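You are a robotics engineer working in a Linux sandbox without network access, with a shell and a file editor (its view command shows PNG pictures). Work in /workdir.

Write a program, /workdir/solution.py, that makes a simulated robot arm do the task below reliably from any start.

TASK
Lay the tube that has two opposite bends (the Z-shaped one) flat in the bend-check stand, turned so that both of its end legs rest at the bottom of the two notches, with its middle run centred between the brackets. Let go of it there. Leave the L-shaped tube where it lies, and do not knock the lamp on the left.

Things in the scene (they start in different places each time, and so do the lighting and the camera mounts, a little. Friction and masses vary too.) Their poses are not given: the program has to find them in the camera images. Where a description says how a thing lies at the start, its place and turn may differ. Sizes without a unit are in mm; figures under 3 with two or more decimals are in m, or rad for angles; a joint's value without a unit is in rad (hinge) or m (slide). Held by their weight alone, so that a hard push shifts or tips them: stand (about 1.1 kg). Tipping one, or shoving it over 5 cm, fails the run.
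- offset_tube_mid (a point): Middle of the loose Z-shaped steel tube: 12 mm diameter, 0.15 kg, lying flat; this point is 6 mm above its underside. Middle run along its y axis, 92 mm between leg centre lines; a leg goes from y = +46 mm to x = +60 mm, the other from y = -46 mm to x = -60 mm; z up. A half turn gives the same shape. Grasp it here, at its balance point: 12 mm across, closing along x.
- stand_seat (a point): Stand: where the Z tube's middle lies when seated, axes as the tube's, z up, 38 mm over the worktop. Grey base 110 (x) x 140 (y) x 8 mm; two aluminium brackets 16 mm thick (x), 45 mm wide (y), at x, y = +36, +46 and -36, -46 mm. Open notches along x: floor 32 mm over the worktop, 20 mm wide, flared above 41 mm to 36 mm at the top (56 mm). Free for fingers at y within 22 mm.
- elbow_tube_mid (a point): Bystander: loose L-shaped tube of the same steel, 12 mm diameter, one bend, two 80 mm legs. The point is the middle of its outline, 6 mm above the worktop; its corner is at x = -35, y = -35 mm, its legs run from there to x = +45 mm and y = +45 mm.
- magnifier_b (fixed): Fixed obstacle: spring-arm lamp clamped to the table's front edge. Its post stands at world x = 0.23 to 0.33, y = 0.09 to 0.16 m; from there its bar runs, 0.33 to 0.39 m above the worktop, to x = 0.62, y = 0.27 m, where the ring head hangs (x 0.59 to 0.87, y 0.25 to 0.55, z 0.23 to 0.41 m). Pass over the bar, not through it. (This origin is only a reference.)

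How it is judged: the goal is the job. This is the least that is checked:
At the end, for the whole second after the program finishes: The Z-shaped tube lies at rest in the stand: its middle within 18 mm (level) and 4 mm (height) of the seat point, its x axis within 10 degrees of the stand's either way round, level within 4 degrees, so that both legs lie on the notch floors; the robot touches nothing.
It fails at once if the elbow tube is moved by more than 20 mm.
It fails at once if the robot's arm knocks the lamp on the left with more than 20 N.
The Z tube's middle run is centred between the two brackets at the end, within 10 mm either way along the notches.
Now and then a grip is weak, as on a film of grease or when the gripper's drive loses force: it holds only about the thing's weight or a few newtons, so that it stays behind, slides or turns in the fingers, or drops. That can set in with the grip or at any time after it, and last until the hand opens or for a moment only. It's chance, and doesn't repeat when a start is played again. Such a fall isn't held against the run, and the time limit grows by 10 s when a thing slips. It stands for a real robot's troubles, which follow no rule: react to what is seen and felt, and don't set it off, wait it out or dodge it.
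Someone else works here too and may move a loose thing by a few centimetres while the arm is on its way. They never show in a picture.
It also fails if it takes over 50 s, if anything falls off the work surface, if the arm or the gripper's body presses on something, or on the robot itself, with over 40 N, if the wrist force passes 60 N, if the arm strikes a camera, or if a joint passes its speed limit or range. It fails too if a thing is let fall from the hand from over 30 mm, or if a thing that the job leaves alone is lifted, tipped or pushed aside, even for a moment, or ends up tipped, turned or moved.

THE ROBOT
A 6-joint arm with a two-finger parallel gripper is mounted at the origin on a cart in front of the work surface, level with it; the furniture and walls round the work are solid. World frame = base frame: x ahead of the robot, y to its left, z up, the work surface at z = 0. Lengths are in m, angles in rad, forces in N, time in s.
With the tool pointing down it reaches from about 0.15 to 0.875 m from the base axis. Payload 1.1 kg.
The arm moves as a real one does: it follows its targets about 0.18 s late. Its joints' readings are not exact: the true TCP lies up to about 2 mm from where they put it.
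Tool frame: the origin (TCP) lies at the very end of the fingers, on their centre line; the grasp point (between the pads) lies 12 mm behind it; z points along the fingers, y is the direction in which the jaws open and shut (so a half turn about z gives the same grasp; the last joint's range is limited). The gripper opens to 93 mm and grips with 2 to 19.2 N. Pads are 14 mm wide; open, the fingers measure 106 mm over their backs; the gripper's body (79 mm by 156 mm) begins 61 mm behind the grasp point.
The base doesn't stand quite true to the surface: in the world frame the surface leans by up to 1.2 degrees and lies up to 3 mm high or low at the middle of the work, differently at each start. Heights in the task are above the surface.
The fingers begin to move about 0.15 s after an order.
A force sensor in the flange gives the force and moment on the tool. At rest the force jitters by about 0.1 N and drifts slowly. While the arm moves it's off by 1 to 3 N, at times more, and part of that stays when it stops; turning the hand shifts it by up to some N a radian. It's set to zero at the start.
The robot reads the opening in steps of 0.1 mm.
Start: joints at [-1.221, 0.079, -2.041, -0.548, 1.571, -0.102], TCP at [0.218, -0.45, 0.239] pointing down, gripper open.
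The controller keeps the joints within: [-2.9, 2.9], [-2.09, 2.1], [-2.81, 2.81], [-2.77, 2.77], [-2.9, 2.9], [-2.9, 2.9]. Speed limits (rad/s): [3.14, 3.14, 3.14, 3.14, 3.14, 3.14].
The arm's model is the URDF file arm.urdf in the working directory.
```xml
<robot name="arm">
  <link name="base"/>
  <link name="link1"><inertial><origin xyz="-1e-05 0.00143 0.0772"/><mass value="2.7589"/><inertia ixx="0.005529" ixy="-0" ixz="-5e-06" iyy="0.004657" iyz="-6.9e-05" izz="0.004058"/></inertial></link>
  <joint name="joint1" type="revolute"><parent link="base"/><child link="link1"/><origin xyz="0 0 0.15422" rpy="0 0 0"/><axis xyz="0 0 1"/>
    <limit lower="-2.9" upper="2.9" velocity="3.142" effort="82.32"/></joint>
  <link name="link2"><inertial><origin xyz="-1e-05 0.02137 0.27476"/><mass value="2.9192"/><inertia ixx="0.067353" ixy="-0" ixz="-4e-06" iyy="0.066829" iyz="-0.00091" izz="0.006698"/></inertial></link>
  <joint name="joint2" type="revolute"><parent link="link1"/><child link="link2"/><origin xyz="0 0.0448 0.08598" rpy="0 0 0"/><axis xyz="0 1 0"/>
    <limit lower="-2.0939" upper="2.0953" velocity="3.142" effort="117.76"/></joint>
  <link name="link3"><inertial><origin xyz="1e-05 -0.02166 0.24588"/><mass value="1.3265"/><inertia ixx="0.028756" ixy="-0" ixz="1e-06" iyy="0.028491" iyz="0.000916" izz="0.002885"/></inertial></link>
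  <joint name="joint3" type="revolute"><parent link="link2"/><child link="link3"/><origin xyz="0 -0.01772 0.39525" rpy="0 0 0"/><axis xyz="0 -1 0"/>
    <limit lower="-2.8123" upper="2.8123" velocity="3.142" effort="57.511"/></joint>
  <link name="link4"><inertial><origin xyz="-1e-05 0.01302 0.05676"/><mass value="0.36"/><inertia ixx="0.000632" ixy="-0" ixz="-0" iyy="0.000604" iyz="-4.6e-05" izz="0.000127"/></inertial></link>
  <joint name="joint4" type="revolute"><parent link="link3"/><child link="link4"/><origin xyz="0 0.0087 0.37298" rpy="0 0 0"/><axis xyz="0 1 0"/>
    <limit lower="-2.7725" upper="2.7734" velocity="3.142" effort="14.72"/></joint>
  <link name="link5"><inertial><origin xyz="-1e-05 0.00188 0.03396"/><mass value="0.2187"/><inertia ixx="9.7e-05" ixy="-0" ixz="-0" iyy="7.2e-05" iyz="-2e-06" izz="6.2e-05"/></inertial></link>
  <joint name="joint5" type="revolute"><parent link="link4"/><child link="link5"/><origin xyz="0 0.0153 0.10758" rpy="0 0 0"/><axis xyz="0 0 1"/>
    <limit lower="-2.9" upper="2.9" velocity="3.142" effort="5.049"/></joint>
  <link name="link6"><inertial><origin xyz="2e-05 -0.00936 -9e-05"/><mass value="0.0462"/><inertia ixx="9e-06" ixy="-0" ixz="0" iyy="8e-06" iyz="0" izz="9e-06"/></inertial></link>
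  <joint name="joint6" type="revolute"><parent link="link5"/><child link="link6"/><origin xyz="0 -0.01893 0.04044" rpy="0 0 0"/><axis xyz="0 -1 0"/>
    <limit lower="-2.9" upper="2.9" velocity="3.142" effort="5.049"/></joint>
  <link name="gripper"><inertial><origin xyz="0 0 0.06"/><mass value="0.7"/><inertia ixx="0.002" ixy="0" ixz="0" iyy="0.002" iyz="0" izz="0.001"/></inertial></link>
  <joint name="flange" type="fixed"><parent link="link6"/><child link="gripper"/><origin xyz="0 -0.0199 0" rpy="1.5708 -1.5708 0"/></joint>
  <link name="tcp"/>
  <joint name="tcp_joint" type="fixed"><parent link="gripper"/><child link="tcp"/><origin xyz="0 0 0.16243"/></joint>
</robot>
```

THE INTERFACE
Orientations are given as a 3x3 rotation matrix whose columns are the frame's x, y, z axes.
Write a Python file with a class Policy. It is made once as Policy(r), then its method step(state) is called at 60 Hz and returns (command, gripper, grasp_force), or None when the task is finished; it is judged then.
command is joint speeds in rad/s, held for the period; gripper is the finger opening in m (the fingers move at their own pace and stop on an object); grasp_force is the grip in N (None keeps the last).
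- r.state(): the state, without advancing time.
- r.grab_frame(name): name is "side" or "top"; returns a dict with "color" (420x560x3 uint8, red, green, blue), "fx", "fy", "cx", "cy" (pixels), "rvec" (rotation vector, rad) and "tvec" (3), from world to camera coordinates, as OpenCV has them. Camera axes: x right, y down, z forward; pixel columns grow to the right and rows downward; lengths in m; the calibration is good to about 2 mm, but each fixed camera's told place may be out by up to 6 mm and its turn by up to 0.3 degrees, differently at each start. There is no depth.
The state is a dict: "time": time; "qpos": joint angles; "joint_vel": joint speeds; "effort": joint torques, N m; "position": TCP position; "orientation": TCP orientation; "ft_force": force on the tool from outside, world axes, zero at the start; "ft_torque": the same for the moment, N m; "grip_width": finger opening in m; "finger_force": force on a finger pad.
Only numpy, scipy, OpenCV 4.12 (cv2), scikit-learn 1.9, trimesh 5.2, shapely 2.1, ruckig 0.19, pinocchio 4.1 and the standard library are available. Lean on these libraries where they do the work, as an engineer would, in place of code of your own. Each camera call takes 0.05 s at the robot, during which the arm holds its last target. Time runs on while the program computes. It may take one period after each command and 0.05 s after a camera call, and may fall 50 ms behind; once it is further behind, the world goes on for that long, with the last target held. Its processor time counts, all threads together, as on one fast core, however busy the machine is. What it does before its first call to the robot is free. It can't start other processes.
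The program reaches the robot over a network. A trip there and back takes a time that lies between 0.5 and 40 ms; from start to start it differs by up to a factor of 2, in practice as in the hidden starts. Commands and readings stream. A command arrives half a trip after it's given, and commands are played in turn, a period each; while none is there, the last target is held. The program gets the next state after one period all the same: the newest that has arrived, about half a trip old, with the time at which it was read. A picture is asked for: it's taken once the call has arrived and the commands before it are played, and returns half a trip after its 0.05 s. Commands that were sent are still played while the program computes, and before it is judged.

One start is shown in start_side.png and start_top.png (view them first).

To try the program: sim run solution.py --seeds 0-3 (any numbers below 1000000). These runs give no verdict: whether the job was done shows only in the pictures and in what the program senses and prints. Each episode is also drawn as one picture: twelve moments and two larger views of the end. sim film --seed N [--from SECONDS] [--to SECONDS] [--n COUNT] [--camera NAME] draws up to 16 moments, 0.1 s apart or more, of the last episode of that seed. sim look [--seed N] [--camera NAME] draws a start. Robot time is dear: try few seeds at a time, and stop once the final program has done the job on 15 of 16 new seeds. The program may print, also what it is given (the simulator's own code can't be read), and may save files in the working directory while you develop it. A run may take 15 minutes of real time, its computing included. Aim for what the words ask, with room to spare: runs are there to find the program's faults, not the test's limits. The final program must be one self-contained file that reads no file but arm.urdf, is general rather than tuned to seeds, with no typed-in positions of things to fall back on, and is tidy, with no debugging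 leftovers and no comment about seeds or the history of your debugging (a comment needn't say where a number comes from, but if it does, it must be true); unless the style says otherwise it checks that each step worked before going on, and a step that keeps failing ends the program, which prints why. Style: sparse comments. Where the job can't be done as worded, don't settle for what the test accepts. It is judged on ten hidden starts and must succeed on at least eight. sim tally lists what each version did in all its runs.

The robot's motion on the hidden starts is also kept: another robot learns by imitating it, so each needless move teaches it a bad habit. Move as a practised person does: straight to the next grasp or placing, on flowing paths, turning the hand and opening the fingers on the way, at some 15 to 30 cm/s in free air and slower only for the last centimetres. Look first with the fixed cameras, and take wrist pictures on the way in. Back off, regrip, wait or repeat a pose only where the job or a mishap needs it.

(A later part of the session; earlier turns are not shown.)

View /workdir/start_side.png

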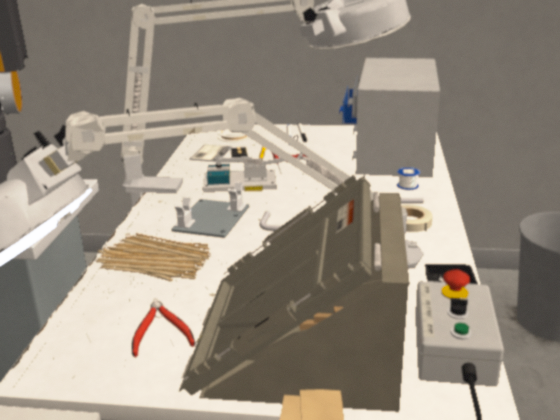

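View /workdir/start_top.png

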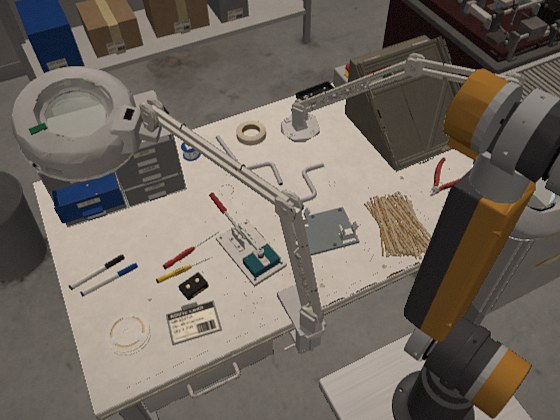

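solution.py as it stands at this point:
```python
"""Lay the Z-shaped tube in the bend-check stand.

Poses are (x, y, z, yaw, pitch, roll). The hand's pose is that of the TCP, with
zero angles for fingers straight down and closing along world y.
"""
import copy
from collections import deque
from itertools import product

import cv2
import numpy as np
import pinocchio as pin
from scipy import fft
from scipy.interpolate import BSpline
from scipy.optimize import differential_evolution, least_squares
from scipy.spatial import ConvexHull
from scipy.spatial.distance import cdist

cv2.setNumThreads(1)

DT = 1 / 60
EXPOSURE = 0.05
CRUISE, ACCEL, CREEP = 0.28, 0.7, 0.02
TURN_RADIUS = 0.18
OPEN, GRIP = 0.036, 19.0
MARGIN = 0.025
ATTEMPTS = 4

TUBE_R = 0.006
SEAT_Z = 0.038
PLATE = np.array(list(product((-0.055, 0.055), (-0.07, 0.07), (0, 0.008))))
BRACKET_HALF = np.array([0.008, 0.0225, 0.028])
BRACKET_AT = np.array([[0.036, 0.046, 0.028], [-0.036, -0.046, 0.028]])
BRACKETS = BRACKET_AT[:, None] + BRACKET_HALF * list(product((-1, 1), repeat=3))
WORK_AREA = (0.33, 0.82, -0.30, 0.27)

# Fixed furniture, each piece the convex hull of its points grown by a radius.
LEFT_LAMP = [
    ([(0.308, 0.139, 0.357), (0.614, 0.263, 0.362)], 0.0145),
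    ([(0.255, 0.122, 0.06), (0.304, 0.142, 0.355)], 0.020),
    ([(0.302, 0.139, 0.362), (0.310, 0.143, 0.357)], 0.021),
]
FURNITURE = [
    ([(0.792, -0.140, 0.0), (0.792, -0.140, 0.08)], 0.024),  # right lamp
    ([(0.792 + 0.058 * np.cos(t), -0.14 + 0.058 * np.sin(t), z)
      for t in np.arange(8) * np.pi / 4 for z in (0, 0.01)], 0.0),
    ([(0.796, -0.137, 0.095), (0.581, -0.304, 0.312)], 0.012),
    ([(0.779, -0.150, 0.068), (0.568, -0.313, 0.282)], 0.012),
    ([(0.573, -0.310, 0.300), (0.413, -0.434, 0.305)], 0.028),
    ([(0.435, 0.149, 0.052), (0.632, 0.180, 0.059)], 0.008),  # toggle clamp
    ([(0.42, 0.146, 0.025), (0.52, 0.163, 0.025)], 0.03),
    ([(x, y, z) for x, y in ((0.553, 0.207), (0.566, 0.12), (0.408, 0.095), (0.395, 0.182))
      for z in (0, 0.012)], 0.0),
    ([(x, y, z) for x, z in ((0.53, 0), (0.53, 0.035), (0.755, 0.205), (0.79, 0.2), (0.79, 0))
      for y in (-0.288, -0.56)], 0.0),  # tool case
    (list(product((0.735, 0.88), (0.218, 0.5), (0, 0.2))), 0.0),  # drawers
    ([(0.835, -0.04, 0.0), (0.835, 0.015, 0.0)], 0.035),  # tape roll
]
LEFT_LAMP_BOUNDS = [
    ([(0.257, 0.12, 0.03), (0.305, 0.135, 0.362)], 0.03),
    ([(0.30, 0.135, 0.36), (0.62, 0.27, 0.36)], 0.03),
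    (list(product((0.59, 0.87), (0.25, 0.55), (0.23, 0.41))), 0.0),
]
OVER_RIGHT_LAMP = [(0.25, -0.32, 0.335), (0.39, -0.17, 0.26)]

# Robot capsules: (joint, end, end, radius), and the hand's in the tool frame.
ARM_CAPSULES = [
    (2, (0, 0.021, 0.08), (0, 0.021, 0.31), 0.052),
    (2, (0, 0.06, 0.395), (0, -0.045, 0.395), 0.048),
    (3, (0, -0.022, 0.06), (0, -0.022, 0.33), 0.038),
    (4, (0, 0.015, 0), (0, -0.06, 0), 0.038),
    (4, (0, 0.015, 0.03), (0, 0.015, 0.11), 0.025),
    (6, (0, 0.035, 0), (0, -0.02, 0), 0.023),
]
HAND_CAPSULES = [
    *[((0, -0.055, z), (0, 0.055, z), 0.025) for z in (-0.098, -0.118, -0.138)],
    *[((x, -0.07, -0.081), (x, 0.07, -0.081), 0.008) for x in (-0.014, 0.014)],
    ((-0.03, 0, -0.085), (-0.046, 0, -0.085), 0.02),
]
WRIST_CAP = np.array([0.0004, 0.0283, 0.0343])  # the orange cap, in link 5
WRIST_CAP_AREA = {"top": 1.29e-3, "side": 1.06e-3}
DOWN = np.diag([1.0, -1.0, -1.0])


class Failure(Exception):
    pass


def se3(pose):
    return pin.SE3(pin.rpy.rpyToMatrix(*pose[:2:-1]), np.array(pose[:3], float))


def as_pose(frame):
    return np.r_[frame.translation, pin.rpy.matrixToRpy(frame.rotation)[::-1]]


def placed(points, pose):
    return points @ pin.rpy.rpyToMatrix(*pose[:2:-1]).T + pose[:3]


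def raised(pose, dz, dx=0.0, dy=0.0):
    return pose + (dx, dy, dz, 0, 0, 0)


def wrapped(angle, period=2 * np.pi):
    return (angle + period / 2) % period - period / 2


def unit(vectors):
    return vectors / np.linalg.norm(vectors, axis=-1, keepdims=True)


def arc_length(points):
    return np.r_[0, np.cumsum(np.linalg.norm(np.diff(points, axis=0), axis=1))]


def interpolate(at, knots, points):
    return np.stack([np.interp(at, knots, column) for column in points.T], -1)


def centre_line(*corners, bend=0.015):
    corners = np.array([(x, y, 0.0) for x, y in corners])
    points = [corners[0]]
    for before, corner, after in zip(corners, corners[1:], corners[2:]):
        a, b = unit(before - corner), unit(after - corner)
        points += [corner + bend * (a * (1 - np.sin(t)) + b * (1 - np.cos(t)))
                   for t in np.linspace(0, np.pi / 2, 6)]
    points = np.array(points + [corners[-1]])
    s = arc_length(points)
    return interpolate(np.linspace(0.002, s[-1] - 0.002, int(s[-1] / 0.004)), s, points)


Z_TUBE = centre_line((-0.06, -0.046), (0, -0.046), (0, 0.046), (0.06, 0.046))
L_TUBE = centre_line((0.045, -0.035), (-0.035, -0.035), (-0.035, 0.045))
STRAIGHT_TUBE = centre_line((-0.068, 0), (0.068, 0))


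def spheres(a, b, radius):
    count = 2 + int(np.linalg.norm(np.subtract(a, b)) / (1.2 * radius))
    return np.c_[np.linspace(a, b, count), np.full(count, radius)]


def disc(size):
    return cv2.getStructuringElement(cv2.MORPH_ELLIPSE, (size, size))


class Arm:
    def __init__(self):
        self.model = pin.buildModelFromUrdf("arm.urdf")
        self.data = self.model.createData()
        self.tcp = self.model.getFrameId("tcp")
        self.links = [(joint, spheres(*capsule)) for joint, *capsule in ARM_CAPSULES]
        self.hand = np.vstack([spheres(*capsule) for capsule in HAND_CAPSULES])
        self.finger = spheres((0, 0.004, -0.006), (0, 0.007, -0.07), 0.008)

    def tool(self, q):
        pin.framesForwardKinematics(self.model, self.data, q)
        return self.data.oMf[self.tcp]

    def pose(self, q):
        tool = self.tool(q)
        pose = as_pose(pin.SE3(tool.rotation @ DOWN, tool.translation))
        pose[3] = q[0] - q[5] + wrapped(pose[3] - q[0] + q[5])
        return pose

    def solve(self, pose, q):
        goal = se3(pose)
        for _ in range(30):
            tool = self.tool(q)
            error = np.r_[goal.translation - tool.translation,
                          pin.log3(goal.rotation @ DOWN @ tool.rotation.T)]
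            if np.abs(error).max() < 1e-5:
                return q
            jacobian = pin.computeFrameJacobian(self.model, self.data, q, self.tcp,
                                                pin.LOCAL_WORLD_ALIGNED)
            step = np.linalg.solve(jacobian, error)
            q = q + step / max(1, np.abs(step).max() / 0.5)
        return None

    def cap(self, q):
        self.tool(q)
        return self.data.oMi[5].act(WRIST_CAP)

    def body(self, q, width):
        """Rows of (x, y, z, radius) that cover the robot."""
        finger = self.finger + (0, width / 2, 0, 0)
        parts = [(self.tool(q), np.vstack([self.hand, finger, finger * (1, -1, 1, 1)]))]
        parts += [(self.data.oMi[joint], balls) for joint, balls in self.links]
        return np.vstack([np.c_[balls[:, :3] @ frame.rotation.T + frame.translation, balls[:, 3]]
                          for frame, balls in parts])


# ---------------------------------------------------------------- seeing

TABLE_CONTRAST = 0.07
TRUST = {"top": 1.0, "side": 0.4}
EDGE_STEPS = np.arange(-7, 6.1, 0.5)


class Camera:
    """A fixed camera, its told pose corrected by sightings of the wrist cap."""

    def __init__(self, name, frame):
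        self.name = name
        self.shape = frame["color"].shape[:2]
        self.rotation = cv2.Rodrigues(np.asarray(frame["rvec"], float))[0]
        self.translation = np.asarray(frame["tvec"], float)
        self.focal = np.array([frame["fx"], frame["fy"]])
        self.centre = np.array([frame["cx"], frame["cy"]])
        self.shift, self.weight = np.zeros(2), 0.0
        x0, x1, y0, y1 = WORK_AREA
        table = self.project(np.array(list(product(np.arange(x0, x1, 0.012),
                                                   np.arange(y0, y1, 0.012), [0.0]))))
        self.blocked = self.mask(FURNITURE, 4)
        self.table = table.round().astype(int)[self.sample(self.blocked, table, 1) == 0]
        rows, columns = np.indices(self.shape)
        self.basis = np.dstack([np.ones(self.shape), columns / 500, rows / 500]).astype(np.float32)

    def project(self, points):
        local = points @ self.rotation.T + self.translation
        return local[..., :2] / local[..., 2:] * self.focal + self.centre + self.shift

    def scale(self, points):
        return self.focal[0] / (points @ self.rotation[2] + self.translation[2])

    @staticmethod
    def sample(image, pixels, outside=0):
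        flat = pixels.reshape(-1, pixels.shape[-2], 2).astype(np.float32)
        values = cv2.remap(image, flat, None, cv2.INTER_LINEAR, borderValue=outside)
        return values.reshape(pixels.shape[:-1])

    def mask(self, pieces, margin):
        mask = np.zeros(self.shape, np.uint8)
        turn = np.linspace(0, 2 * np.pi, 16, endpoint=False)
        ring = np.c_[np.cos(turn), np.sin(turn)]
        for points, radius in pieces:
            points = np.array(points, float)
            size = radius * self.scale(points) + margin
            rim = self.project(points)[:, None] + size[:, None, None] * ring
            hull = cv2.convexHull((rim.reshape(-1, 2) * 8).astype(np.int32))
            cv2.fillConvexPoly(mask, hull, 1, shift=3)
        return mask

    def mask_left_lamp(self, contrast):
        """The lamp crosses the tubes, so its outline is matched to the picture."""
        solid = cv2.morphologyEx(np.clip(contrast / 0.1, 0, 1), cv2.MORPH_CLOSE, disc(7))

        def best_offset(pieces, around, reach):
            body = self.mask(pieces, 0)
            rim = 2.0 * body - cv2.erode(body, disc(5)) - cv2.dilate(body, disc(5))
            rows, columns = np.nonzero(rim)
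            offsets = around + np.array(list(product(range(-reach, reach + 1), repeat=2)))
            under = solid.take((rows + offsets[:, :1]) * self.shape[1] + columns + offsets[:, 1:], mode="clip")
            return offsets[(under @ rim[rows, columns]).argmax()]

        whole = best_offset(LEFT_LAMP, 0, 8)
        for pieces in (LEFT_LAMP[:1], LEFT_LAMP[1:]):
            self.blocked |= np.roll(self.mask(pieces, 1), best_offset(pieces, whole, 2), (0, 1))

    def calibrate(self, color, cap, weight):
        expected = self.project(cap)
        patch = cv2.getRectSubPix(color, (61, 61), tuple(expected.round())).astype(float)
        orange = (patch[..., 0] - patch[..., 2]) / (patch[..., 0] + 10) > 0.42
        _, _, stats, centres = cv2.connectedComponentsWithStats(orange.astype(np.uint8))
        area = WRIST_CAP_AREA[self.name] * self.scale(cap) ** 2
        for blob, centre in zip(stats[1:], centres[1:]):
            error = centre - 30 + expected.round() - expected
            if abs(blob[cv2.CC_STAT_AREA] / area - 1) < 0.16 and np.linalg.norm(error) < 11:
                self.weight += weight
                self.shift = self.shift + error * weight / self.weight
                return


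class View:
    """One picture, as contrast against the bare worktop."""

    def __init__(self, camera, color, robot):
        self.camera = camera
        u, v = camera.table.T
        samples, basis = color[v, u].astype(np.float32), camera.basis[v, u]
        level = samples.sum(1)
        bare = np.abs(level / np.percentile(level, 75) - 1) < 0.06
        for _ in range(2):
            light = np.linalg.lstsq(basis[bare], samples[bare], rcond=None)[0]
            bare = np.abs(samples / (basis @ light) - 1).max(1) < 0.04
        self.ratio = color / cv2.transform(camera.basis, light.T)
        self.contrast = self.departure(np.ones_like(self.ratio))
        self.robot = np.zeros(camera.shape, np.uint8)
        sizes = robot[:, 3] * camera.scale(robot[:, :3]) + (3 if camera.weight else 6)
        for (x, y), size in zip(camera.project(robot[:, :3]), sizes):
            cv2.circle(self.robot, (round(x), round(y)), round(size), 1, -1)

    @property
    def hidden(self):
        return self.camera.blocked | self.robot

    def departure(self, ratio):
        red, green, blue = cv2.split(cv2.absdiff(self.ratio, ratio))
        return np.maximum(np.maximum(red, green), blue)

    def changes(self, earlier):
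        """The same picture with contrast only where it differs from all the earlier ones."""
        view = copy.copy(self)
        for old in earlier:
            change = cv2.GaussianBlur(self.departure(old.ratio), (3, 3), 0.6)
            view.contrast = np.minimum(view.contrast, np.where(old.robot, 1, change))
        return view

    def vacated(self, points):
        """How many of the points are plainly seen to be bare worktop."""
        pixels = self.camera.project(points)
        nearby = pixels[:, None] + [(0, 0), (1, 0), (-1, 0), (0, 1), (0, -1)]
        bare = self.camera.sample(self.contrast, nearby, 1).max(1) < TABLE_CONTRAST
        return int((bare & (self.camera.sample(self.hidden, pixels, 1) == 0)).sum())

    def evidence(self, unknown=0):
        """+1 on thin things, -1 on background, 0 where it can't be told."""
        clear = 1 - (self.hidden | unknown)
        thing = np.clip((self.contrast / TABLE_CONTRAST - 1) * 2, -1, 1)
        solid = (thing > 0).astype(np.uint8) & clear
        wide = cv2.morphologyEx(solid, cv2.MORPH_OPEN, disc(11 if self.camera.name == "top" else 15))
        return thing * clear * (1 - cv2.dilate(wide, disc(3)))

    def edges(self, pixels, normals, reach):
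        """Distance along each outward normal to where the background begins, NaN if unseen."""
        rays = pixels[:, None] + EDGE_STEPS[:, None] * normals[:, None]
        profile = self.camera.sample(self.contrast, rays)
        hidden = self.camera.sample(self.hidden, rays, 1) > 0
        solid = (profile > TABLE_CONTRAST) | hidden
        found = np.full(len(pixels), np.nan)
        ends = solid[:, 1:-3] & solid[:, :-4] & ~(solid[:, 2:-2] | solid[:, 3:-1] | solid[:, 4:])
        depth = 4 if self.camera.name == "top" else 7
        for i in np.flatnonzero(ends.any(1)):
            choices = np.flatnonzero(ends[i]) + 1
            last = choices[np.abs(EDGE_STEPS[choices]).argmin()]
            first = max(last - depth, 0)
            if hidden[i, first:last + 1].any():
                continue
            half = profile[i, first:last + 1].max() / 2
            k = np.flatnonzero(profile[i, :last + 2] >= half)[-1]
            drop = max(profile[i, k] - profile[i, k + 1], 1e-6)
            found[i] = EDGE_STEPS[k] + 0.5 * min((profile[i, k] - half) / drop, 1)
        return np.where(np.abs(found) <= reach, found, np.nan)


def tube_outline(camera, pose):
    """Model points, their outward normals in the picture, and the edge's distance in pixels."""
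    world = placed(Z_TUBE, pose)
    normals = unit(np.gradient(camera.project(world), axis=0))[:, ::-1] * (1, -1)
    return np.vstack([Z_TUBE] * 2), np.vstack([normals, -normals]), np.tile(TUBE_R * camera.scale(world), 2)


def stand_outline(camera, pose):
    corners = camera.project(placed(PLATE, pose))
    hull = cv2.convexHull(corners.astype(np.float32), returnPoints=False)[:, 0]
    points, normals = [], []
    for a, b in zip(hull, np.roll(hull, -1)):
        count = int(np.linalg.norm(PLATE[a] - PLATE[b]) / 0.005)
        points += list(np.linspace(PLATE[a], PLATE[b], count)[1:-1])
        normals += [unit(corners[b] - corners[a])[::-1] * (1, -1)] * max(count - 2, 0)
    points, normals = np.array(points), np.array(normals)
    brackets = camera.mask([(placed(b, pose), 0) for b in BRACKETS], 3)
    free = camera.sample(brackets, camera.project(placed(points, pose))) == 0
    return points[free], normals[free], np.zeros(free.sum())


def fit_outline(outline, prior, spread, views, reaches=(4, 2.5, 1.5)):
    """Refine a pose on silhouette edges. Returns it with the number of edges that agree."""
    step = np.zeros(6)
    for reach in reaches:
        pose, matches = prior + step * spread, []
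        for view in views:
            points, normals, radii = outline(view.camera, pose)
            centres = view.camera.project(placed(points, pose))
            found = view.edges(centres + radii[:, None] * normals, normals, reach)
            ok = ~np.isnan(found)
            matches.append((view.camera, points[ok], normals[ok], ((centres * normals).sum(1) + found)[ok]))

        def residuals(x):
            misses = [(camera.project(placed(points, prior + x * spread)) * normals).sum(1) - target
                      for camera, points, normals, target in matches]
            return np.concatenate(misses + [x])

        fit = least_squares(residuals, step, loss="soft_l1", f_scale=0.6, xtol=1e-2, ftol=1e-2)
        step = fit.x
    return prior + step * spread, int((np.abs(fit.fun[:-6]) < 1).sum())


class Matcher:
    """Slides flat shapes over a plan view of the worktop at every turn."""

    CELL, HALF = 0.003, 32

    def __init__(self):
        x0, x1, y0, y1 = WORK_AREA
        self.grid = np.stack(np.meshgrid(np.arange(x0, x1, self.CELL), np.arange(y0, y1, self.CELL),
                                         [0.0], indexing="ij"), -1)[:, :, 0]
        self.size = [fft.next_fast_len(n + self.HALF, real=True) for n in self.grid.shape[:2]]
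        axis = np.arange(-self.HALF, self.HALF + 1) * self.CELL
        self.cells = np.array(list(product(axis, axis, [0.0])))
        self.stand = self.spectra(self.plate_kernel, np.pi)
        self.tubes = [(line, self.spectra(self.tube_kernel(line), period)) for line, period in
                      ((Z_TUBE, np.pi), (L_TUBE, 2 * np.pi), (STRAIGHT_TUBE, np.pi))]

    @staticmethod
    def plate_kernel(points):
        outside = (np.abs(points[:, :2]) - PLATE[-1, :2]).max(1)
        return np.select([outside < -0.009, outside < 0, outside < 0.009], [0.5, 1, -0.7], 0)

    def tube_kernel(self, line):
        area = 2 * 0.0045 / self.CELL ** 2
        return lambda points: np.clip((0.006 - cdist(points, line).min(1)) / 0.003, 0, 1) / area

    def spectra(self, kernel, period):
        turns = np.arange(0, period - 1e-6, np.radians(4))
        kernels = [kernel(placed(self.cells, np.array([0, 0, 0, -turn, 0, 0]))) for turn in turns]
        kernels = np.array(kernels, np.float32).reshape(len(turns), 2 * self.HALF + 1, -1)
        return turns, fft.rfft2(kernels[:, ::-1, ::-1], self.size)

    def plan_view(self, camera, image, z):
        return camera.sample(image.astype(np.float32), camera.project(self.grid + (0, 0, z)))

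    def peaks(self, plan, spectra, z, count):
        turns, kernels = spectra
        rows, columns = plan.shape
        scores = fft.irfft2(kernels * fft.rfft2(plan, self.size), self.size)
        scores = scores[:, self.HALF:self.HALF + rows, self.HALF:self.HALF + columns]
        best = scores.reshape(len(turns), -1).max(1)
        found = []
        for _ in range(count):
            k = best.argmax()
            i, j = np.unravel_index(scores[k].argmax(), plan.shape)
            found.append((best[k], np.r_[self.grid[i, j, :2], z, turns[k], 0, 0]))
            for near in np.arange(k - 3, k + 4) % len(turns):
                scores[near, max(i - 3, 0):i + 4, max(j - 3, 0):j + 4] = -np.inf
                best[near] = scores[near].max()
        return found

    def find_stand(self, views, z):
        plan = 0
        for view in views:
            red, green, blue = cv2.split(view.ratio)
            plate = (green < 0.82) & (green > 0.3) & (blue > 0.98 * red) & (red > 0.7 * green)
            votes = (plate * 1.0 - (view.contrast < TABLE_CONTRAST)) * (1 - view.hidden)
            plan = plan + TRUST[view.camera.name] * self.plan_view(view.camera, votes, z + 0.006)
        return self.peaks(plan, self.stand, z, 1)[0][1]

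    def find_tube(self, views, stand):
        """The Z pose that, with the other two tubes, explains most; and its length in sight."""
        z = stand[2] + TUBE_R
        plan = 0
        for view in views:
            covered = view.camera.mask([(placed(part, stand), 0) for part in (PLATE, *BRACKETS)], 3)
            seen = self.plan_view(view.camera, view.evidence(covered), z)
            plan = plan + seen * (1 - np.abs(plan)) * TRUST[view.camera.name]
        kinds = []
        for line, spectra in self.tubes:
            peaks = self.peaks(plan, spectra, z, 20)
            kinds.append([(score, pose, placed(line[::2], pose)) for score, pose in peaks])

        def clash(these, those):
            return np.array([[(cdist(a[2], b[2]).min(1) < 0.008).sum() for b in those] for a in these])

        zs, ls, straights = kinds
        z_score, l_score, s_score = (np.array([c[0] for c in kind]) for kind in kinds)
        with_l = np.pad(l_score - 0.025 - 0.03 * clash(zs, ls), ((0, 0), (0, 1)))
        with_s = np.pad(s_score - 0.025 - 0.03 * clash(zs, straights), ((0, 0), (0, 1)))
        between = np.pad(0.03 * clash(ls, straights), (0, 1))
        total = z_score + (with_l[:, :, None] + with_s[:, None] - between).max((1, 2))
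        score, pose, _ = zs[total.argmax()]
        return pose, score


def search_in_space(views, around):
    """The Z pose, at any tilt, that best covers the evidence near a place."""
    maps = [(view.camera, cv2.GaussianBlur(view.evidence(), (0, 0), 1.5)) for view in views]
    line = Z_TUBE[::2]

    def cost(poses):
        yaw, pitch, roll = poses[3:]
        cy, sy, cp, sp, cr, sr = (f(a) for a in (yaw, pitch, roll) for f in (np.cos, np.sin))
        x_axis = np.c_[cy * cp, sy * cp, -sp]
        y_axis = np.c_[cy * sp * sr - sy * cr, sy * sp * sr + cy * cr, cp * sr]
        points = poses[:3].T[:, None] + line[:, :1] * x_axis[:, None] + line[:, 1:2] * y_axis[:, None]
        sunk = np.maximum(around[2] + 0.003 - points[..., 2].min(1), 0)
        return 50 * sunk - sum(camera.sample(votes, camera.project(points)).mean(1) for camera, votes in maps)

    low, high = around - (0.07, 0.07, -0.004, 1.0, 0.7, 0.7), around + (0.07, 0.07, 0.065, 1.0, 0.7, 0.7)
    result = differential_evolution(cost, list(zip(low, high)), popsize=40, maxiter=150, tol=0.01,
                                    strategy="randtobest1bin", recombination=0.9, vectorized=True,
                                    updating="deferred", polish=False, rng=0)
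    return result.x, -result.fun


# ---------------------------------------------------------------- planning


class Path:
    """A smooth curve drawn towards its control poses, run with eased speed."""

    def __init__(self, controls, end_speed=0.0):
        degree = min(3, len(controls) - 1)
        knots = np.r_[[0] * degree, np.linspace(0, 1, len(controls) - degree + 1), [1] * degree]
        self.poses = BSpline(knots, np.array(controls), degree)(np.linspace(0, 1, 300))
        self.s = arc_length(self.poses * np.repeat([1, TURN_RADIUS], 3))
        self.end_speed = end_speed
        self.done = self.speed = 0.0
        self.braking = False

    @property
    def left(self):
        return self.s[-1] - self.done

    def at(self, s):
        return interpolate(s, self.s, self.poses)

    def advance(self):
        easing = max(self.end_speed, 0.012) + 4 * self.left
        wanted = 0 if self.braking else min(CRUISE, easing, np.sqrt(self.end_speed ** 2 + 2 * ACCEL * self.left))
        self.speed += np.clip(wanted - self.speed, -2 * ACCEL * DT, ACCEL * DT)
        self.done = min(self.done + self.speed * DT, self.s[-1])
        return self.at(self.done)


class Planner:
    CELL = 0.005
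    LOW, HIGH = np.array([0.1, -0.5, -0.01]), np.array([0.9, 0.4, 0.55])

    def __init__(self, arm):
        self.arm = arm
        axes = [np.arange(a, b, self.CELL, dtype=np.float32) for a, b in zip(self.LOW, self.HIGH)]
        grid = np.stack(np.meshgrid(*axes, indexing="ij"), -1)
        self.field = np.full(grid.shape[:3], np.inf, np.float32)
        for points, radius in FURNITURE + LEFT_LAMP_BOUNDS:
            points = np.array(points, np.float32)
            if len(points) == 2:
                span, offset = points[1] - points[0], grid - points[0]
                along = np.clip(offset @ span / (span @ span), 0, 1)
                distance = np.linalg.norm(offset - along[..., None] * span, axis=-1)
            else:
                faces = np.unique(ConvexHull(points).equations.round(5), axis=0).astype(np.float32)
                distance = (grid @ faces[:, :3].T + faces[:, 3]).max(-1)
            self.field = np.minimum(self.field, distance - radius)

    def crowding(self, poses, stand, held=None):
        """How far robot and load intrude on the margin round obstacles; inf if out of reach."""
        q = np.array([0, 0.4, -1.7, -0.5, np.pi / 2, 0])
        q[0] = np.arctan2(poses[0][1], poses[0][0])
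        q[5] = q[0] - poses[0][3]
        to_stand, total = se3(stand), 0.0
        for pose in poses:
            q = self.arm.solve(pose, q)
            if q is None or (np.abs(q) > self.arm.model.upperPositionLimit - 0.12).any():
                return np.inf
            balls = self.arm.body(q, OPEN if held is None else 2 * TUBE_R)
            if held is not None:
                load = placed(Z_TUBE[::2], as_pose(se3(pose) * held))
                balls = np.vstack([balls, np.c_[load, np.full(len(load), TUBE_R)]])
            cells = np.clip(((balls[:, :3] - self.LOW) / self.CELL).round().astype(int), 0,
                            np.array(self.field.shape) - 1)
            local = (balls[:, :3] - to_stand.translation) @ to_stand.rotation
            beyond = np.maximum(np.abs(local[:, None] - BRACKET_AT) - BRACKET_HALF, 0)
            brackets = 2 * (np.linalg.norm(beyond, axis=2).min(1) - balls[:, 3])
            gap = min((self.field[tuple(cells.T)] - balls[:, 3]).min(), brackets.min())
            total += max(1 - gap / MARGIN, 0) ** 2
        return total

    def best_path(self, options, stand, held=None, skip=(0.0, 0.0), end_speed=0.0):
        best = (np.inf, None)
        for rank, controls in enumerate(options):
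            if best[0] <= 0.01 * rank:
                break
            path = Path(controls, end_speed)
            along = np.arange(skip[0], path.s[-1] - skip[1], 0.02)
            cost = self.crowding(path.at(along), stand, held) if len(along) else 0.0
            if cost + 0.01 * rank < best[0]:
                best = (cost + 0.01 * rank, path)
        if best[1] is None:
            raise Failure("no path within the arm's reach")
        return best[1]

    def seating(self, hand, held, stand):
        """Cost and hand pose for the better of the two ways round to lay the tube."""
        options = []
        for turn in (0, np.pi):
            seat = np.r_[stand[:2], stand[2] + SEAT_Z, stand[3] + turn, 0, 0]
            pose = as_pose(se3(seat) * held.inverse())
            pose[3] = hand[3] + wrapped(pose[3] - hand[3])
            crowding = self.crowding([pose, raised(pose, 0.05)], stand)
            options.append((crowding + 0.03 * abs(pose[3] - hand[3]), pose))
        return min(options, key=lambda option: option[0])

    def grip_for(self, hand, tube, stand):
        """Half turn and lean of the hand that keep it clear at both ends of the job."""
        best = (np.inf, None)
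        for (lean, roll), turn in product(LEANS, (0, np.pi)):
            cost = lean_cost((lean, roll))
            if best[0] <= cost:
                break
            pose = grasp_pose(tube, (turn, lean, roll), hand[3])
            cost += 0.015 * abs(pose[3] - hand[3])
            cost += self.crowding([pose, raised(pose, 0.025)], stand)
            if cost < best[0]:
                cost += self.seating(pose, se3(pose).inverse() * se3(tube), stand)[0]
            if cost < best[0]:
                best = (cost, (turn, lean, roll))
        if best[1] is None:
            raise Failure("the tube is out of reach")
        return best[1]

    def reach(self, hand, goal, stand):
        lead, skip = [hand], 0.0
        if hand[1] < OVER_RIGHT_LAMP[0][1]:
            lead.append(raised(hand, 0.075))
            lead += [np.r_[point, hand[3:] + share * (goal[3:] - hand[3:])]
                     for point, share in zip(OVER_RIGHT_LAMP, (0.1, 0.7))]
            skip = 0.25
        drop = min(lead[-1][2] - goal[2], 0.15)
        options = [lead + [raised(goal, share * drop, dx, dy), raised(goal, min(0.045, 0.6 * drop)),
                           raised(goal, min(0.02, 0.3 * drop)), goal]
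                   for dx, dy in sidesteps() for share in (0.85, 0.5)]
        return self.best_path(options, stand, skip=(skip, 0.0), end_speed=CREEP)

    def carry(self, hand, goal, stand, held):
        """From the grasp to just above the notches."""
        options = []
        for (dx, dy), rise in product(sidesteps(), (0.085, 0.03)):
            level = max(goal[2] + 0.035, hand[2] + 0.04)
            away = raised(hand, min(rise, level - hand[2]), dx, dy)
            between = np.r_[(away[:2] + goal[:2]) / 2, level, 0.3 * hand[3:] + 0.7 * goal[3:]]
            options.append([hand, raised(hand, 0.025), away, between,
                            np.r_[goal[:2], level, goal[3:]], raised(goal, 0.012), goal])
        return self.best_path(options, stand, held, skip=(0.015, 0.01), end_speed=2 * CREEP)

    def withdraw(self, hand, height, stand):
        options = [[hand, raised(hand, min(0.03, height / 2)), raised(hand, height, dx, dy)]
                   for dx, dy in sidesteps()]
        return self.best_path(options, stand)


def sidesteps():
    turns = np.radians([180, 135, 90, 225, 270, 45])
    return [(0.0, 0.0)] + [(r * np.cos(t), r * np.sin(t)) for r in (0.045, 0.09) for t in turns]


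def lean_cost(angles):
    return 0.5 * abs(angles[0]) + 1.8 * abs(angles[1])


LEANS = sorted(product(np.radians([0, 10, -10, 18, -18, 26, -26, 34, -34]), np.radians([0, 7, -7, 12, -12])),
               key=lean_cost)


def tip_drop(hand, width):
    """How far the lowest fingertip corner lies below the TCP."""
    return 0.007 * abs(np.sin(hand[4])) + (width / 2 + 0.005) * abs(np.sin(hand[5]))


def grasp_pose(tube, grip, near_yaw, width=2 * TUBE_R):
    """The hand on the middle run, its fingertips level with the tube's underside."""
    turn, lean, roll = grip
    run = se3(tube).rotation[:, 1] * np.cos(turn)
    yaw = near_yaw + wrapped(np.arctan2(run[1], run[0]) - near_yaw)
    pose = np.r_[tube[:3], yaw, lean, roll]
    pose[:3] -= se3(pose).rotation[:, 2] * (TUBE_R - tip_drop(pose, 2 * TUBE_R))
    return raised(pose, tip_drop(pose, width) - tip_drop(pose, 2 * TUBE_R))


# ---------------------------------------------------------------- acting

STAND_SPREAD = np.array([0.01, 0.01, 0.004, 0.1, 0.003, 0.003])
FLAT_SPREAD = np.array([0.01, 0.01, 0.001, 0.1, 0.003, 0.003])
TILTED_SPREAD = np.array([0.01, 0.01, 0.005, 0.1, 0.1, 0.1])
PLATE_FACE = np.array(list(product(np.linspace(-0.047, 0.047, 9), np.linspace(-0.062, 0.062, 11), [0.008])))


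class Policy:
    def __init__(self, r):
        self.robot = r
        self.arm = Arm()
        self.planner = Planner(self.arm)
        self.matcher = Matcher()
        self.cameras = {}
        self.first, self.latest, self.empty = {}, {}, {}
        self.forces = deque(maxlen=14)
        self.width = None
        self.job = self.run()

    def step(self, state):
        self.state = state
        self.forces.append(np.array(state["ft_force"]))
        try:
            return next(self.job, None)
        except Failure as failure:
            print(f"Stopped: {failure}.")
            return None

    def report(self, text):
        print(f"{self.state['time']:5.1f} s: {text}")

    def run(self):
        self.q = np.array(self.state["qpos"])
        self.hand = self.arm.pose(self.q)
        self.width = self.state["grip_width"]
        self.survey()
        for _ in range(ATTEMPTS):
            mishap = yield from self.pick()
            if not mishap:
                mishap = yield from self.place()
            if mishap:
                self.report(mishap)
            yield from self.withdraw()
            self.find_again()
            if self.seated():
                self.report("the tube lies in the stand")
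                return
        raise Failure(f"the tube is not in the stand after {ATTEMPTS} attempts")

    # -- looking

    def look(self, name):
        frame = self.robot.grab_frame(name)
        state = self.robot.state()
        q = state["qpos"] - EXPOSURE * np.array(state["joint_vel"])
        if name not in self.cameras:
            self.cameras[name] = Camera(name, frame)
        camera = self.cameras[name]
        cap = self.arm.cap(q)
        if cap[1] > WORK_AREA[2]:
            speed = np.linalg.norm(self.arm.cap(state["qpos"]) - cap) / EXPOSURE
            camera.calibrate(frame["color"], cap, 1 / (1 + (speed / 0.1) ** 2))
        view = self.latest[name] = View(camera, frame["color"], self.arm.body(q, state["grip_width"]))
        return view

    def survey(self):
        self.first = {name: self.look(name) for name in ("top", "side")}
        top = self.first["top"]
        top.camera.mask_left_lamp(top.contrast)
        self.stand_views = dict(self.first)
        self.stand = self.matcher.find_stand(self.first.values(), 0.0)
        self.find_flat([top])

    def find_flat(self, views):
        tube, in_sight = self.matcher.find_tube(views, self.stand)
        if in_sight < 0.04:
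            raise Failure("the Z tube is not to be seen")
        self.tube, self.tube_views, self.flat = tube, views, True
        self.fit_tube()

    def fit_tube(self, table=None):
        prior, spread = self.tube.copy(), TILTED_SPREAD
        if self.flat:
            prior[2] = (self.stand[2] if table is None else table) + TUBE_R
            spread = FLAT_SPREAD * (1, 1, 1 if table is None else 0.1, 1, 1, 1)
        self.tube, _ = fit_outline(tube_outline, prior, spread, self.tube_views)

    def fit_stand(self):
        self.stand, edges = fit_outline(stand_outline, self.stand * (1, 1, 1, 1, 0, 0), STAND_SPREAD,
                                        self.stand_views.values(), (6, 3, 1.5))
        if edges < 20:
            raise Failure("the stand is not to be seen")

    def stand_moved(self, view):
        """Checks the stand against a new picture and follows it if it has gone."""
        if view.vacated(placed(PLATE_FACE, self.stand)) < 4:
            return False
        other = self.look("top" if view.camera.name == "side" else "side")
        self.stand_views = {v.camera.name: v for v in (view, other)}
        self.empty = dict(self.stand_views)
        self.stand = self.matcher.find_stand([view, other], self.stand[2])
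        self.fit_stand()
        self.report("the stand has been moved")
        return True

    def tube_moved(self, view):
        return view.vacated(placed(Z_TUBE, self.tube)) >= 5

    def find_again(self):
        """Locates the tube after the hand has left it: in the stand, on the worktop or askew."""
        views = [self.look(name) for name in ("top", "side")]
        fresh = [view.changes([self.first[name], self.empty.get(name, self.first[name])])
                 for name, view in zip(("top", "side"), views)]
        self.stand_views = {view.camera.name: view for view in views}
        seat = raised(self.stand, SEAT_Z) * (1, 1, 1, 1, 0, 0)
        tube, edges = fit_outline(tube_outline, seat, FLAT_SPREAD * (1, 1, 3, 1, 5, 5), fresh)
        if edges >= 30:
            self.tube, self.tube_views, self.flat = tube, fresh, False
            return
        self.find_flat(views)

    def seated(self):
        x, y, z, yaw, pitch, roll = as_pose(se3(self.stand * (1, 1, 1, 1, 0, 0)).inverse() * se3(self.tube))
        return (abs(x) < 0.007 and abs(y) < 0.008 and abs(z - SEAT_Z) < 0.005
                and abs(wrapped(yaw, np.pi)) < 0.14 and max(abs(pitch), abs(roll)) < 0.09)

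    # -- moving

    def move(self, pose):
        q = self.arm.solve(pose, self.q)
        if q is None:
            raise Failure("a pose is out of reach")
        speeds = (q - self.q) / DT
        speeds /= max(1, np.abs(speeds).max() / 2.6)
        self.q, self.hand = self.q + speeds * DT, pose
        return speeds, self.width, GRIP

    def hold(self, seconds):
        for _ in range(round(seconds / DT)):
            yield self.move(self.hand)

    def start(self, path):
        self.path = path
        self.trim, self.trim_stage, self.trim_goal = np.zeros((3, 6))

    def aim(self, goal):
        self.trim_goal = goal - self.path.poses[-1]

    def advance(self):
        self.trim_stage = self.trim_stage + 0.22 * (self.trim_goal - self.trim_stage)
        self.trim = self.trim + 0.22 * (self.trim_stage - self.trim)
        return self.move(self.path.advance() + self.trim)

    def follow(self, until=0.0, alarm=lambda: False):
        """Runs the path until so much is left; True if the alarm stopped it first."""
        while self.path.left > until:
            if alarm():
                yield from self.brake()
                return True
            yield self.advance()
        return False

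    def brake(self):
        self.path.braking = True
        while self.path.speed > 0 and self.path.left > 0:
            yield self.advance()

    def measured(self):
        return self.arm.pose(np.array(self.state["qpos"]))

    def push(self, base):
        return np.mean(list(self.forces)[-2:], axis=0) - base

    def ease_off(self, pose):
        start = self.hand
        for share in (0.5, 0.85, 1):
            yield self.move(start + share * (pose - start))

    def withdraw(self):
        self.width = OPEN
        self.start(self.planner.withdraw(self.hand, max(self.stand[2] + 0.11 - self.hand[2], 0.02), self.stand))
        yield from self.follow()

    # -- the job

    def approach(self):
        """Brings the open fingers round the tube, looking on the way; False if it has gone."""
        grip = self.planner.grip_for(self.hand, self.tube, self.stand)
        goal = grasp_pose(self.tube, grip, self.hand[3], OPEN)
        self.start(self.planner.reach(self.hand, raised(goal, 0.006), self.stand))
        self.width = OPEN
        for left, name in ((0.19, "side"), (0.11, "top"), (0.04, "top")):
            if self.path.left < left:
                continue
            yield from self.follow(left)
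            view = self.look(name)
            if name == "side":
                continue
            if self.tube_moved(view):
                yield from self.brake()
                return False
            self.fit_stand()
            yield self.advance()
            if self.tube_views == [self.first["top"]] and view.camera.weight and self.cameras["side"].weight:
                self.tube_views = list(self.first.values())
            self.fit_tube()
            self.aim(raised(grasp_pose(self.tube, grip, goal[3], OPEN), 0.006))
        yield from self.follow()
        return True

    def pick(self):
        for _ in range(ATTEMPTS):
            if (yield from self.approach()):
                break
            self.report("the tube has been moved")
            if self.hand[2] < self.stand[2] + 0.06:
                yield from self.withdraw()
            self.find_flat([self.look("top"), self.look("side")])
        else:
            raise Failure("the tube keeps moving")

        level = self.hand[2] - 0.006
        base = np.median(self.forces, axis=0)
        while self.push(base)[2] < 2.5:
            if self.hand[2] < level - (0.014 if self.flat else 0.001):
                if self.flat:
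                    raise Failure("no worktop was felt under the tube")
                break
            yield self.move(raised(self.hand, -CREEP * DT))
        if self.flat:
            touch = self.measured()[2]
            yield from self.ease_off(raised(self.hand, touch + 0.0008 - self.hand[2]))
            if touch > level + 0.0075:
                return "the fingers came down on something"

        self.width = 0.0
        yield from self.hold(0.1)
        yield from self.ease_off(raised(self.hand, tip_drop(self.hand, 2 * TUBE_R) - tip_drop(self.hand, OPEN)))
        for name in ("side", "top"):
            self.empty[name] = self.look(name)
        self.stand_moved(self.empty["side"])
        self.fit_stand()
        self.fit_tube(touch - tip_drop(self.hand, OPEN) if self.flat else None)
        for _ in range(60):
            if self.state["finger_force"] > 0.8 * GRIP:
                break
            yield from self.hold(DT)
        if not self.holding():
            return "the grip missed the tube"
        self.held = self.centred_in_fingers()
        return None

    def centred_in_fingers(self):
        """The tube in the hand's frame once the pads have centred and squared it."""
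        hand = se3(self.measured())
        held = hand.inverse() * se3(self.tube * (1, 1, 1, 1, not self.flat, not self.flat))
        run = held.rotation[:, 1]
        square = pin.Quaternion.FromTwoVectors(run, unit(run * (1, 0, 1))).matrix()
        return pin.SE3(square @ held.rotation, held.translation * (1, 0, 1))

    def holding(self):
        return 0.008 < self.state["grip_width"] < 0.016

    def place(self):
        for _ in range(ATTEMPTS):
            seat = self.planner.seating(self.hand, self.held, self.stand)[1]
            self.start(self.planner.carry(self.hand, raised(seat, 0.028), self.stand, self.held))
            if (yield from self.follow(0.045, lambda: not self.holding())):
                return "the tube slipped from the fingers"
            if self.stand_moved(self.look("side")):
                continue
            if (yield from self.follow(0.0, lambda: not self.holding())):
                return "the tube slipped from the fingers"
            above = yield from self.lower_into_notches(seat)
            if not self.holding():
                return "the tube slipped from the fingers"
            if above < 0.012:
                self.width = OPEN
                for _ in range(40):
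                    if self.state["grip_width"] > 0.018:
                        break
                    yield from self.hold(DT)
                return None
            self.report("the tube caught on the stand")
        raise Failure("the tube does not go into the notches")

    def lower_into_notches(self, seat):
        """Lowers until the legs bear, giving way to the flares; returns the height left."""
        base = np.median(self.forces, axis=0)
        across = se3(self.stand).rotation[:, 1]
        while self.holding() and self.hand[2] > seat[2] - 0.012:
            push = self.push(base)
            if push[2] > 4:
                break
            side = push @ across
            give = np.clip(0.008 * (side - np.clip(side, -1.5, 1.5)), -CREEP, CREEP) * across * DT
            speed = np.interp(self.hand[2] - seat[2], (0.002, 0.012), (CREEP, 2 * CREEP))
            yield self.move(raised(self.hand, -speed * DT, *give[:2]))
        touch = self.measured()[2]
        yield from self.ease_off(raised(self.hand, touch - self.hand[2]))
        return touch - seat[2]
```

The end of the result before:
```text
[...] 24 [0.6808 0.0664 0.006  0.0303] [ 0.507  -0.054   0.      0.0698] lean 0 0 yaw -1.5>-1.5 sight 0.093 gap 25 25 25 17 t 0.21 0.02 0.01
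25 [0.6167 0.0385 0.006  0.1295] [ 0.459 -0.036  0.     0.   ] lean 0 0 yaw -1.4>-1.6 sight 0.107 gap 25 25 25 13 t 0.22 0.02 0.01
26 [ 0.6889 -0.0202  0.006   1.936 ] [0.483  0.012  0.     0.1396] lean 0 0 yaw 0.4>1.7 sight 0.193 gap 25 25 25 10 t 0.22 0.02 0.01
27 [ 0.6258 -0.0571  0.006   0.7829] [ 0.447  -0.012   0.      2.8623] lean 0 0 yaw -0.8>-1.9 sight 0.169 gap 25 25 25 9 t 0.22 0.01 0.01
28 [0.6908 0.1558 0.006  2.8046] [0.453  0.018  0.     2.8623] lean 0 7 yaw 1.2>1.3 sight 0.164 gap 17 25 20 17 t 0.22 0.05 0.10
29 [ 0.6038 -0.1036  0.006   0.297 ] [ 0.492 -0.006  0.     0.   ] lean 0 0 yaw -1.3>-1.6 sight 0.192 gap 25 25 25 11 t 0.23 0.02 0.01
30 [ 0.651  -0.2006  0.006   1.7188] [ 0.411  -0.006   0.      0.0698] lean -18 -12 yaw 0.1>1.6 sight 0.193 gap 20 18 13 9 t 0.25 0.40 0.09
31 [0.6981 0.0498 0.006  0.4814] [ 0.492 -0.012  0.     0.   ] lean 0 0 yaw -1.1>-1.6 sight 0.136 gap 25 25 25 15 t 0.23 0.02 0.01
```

```bash
cd /workdir; sed -i 's/cost += self.crowding(\[pose, raised(pose, 0.025)\], stand)/cost += self.crowding([raised(pose, dz) for dz in (0, 0.02, 0.04)], stand)/' solution.py
OMP_NUM_THREADS=1 python off.py 2 30 14 28 13 23
cat > devtail.py <<'E'

import pickle, time as _t, os as _os
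_Base=Policy
class _Rec:
    def __init__(s,r,L): s.r=r;s.L=L
    def grab_frame(s,n):
        f=s.r.grab_frame(n);s.L['frames'].append((n,f,s.r.state()));return f
    def state(s): return s.r.state()
class Policy(_Base):
    def __init__(s,r):
        s.L=dict(frames=[],steps=[],ev=[]);super().__init__(_Rec(r,s.L));np.set_printoptions(precision=4,suppress=True,linewidth=200)
    def step(s,st):
        out=super().step(st);s.L['steps'].append((st,s.hand.copy(),s.width))
        if out is None:
            fn='/workdir/data/r_%d.pkl'%_t.time_ns();pickle.dump(s.L,open(fn,'wb'));print('LOG',fn)
        return out
    def note(s,k,v):
        s.L['ev'].append((k,len(s.L['frames']),np.array(v).copy(),{n:c.shift.copy() for n,c in s.cameras.items()}))
        if VERB: print('%.2f'%s.state['time'],k,v)
    def fit_tube(s,*a): super().fit_tube(*a);s.note('tube',s.tube)
    def fit_stand(s,*a): super().fit_stand(*a);s.note('stand',s.stand)
    def look(s,n):
        v=super().look(n);s.note('look '+n,np.r_[v.camera.shift,v.camera.weight]);return v
    def centred_in_fingers(s):
        h=super().centred_in_fingers();s.note('held',np.r_[as_pose(se3(s.measured()).inverse()*se3(s.tube)),s.state['grip_width']]);return h
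    def lower_into_notches(s,seat):
        r=yield from super().lower_into_notches(seat);print('above %.4f'%r,(s.hand-seat)[:2]);return r
    def seated(s):
        r=super().seated();print('final',as_pose(se3(s.stand).inverse()*se3(s.tube)),r);return r
E
cat > dev.sh <<'E'
#!/bin/bash
# dev.sh seeds verb [extra]
cd /workdir; (cat solution.py; echo "VERB=${2:-1}"; cat devtail.py; [ -n "$3" ] && cat $3) > dev.py
sim run dev.py --seeds $1 > last.log; grep -v -e LOG -e 'drawn, pic' last.log | sed 's/(forces smoothed.*limit)//'
python - <<'P'
import re,os
t=open('/workdir/last.log').read()
for b in re.split(r'(?m)^(?=seed \d+:)',t):
    m=re.match(r'seed (\d+):',b);f=re.search(r'LOG (\S+)',b)
    if m and f: os.rename(f[1],f'/workdir/data/r{m[1]}.pkl')
P
E
chmod +x dev.sh; ./dev.sh 4-6
```

```text
init 6.637245178222656
2 [0.6592 0.1849 0.006  0.1853] [ 0.531  -0.084   0.      2.8623] lean 34 -12 yaw -1.4>-1.9 sight 0.154 gap 18 13 -3 10 t 0.25 0.53 0.28
    [ 0.6592  0.166   0.0585 -1.3855  0.5934 -0.2094] [0.6404 0.1566 0.0671 0.008 ] 0.011
    [ 0.6592  0.18    0.0445 -1.3855  0.5934 -0.2094] [0.6404 0.1706 0.0532 0.008 ] -0.003
    [ 0.6592  0.1846  0.0252 -1.3855  0.5934 -0.2094] [0.6451 0.1657 0.0488 0.008 ] 0.006
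30 [ 0.651  -0.2006  0.006   1.7188] [ 0.411  -0.006   0.      0.0698] lean -26 -12 yaw 0.1>1.6 sight 0.193 gap 20 11 20 12 t 0.26 0.26 0.07
    [ 0.6497 -0.2007  0.0404  0.1481 -0.4538 -0.2094] [ 0.6042 -0.2597  0.1185  0.008 ] 0.020
    [ 0.6512 -0.2007  0.0205  0.1481 -0.4538 -0.2094] [ 0.6057 -0.2597  0.0986  0.008 ] 0.020
14 [ 0.6098 -0.1764  0.006   2.0195] [ 0.465  -0.03    0.      0.2793] lean -18 0 yaw 0.4>1.8 sight 0.195 gap 18 20 20 11 t 0.27 0.14 0.03
    [ 0.6109 -0.1759  0.011   0.4487 -0.3142  0.    ] [ 0.5963 -0.2439  0.1423  0.025 ] 0.020
28 [0.6908 0.1558 0.006  2.8046] [0.453  0.018  0.     2.8623] lean 0 7 yaw 1.2>1.3 sight 0.164 gap 17 25 20 17 t 0.25 0.07 0.11
    [0.6903 0.156  0.0103 1.2338 0.     0.1222] [0.2327 0.0978 0.4318 0.052 ] 0.020
13 [0.6741 0.1326 0.006  1.6232] [ 0.57  -0.096  0.     3.002] lean 0 0 yaw 0.1>1.4 sight 0.123 gap 16 25 23 11 t 0.25 0.04 0.31
23 [ 0.6962 -0.1104  0.006   0.3037] [ 0.564  -0.078   0.      0.0698] lean -10 0 yaw -1.3>-1.5 sight 0.193 gap 23 25 23 14 t 0.28 0.04 0.02
seed 4: ran (11.15 s, 0.97 s of it while the program computed)
  peaks : {'wrist_N': 21.83, 'joint_speed': 0.32}
  printed:
    0.00 look top [0. 0. 0.]
    0.00 look side [0. 0. 0.]
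    0.00 tube [ 0.6072  0.0389  0.006   3.0297  0.     -0.    ]
    3.22 look side [0. 0. 0.]
    3.57 look top [0.5528 4.4307 0.1226]
      3.8 s: the tube has been moved
    3.84 look top [0.7464 3.8377 0.5418]
    3.84 look side [-2.0432 -0.9615  0.7284]
    3.84 tube [ 0.6186  0.0342  0.005   3.0336  0.     -0.0002]
    4.70 look top [0.7076 3.891  0.7874]
    4.70 stand [ 0.4395 -0.0099  0.0022  2.8634  0.0002 -0.0001]
    4.78 tube [ 0.6186  0.034   0.0051  3.0332  0.     -0.0003]
    5.85 look side [-1.9911 -0.3748  1.7278]
    5.85 look top [0.6144 3.7736 1.7816]
    5.85 stand [ 0.439  -0.0093  0.003   2.8618  0.0001  0.    ]
    5.85 tube [0.6191 0.0329 0.0087 3.0822 0.0003 0.0001]
    5.99 held [ 0.0012 -0.0002  0.0058 -1.5218 -0.0011  0.0001  0.0111]
    7.01 look side [-1.8832 -0.3566  1.8511]
    above 0.0016 [0. 0.]
    9.72 look top [0.5204 4.0707 2.7364]
    9.72 look side [-1.9371 -0.2521  2.832 ]
    final [-0.0024 -0.0027  0.0372  0.0081 -0.0038  0.0005] True
      9.7 s: the tube lies in the stand
seed 5: ran (10.67 s, 0.43 s of it while the program computed)
  peaks : {'wrist_N': 20.17, 'joint_speed': 0.37}
  printed:
    0.00 look top [0. 0. 0.]
    0.00 look side [0. 0. 0.]
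    0.00 tube [ 0.6413 -0.1529  0.006   0.849  -0.0001  0.0004]
    2.83 look side [0. 0. 0.]
    3.17 look top [0.9149 1.1335 0.1203]
    3.17 stand [ 0.4482 -0.0062  0.0015  3.0221 -0.0004 -0.002 ]
    3.25 tube [ 0.6448 -0.152   0.0075  0.8504 -0.0002  0.0006]
    3.50 look top [1.2234 0.7266 0.2571]
    3.50 stand [ 0.4479 -0.0052  0.001   3.022  -0.0005 -0.002 ]
    3.58 tube [ 0.6444 -0.1508  0.0069  0.8503 -0.0002  0.0009]
    5.07 look side [-1.5444 -2.9821  0.9992]
    5.07 look top [1.2234 0.7266 0.2571]
    5.07 stand [ 0.4513 -0.0072 -0.0042  3.0162 -0.0003 -0.0018]
    5.07 tube [ 0.6482 -0.1534  0.0021  0.8538 -0.0003  0.0012]
    5.21 held [0.0038 0.0001 0.0059 1.5743 0.0009 0.0029 0.0111]
    6.59 look side [-1.6048 -2.8778  1.1428]
    above 0.0026 [0. 0.]
    9.24 look top [0.9039 1.2925 1.2172]
    9.24 look side [-2.2266 -2.6764  2.1228]
    final [-0.0026  0.0032  0.0376  0.0225  0.0007 -0.0003] True
      9.2 s: the tube lies in the stand
seed 6: ran (19.33 s, 0.71 s of it while the program computed)
  peaks : {'wrist_N': 26.2, 'joint_speed': 0.43}
  printed:
    0.00 look top [0. 0. 0.]
    0.00 look side [0. 0. 0.]
    0.00 tube [ 0.5802 -0.153   0.006   0.8963  0.0001  0.0001]
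    2.86 look side [0. 0. 0.]
    3.20 look top [-0.7578 -1.0695  0.1207]
    3.20 stand [ 0.4656 -0.0021  0.0002 -0.0823  0.001   0.0001]
    3.27 tube [ 0.576  -0.1529  0.0062  0.8928  0.0001  0.0002]
    3.54 look top [-1.0571 -1.3254  0.2639]
    3.54 stand [ 0.4652 -0.0004 -0.0007 -0.0792  0.0006  0.0003]
    3.62 tube [ 0.5756 -0.1537  0.0053  0.8935  0.0002  0.0002]
    4.68 look side [0. 0. 0.]
    4.68 look top [-1.0571 -1.3254  0.2639]
    4.68 stand [ 0.4652 -0.0003 -0.0008 -0.079   0.0006  0.0003]
    4.68 tube [ 0.5737 -0.1523  0.008   0.8908  0.0003  0.0004]
    4.83 held [-0.0024 -0.      0.006   1.568   0.      0.0013  0.011 ]
    6.08 look side [ 2.0344 -2.1283  0.1632]
    above 0.0270 [-0.     -0.0001]
      6.8 s: the tube caught on the stand
    7.16 look side [ 2.0625 -2.1128  0.4789]
    above 0.0228 [-0.     -0.0004]
      8.0 s: the tube caught on the stand
    8.31 look side [ 1.9774 -2.1656  0.8328]
    above 0.0047 [-0.0004 -0.0052]
    10.88 look top [-1.0571 -1.3254  0.2639]
    10.88 look side [ 1.9395 -1.8756  1.8116]
    final [-0.0029  0.0088  0.0344  0.003  -0.0063  0.0016] False
    11.40 look top [-1.0571 -1.3254  0.2639]
    11.40 stand [ 0.4643 -0.0024  0.0011 -0.0821 -0.0001  0.0001]
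    11.48 tube [ 0.4602  0.0125  0.0319 -0.0068 -0.0095 -0.0237]
    12.50 look side [ 1.8525 -2.0738  2.8084]
    12.50 look top [-1.0571 -1.3254  0.2639]
    12.50 stand [ 0.4645 -0.0026  0.0008 -0.0825 -0.0001  0.0001]
    12.50 tube [ 0.4603  0.0122  0.0306 -0.0059 -0.0051 -0.0448]
    12.64 held [ 0.0002 -0.0002  0.0053  1.5721 -0.004  -0.0447  0.0111]
    13.26 look side [ 1.8527 -2.003   2.975 ]
    above 0.0149 [0. 0.]
     14.3 s: the tube caught on the stand
    14.66 look side [ 1.8406 -2.0688  3.2834]
    above -0.0082 [0.0006 0.0073]
    17.92 look top [-1.0571 -1.3254  0.2639]
    17.92 look side [ 1.8643 -2.0349  4.2641]
    final [ 0.0002 -0.0002  0.0337 -0.1312 -0.026   0.0097] True
     17.9 s: the tube lies in the stand
3 run
```

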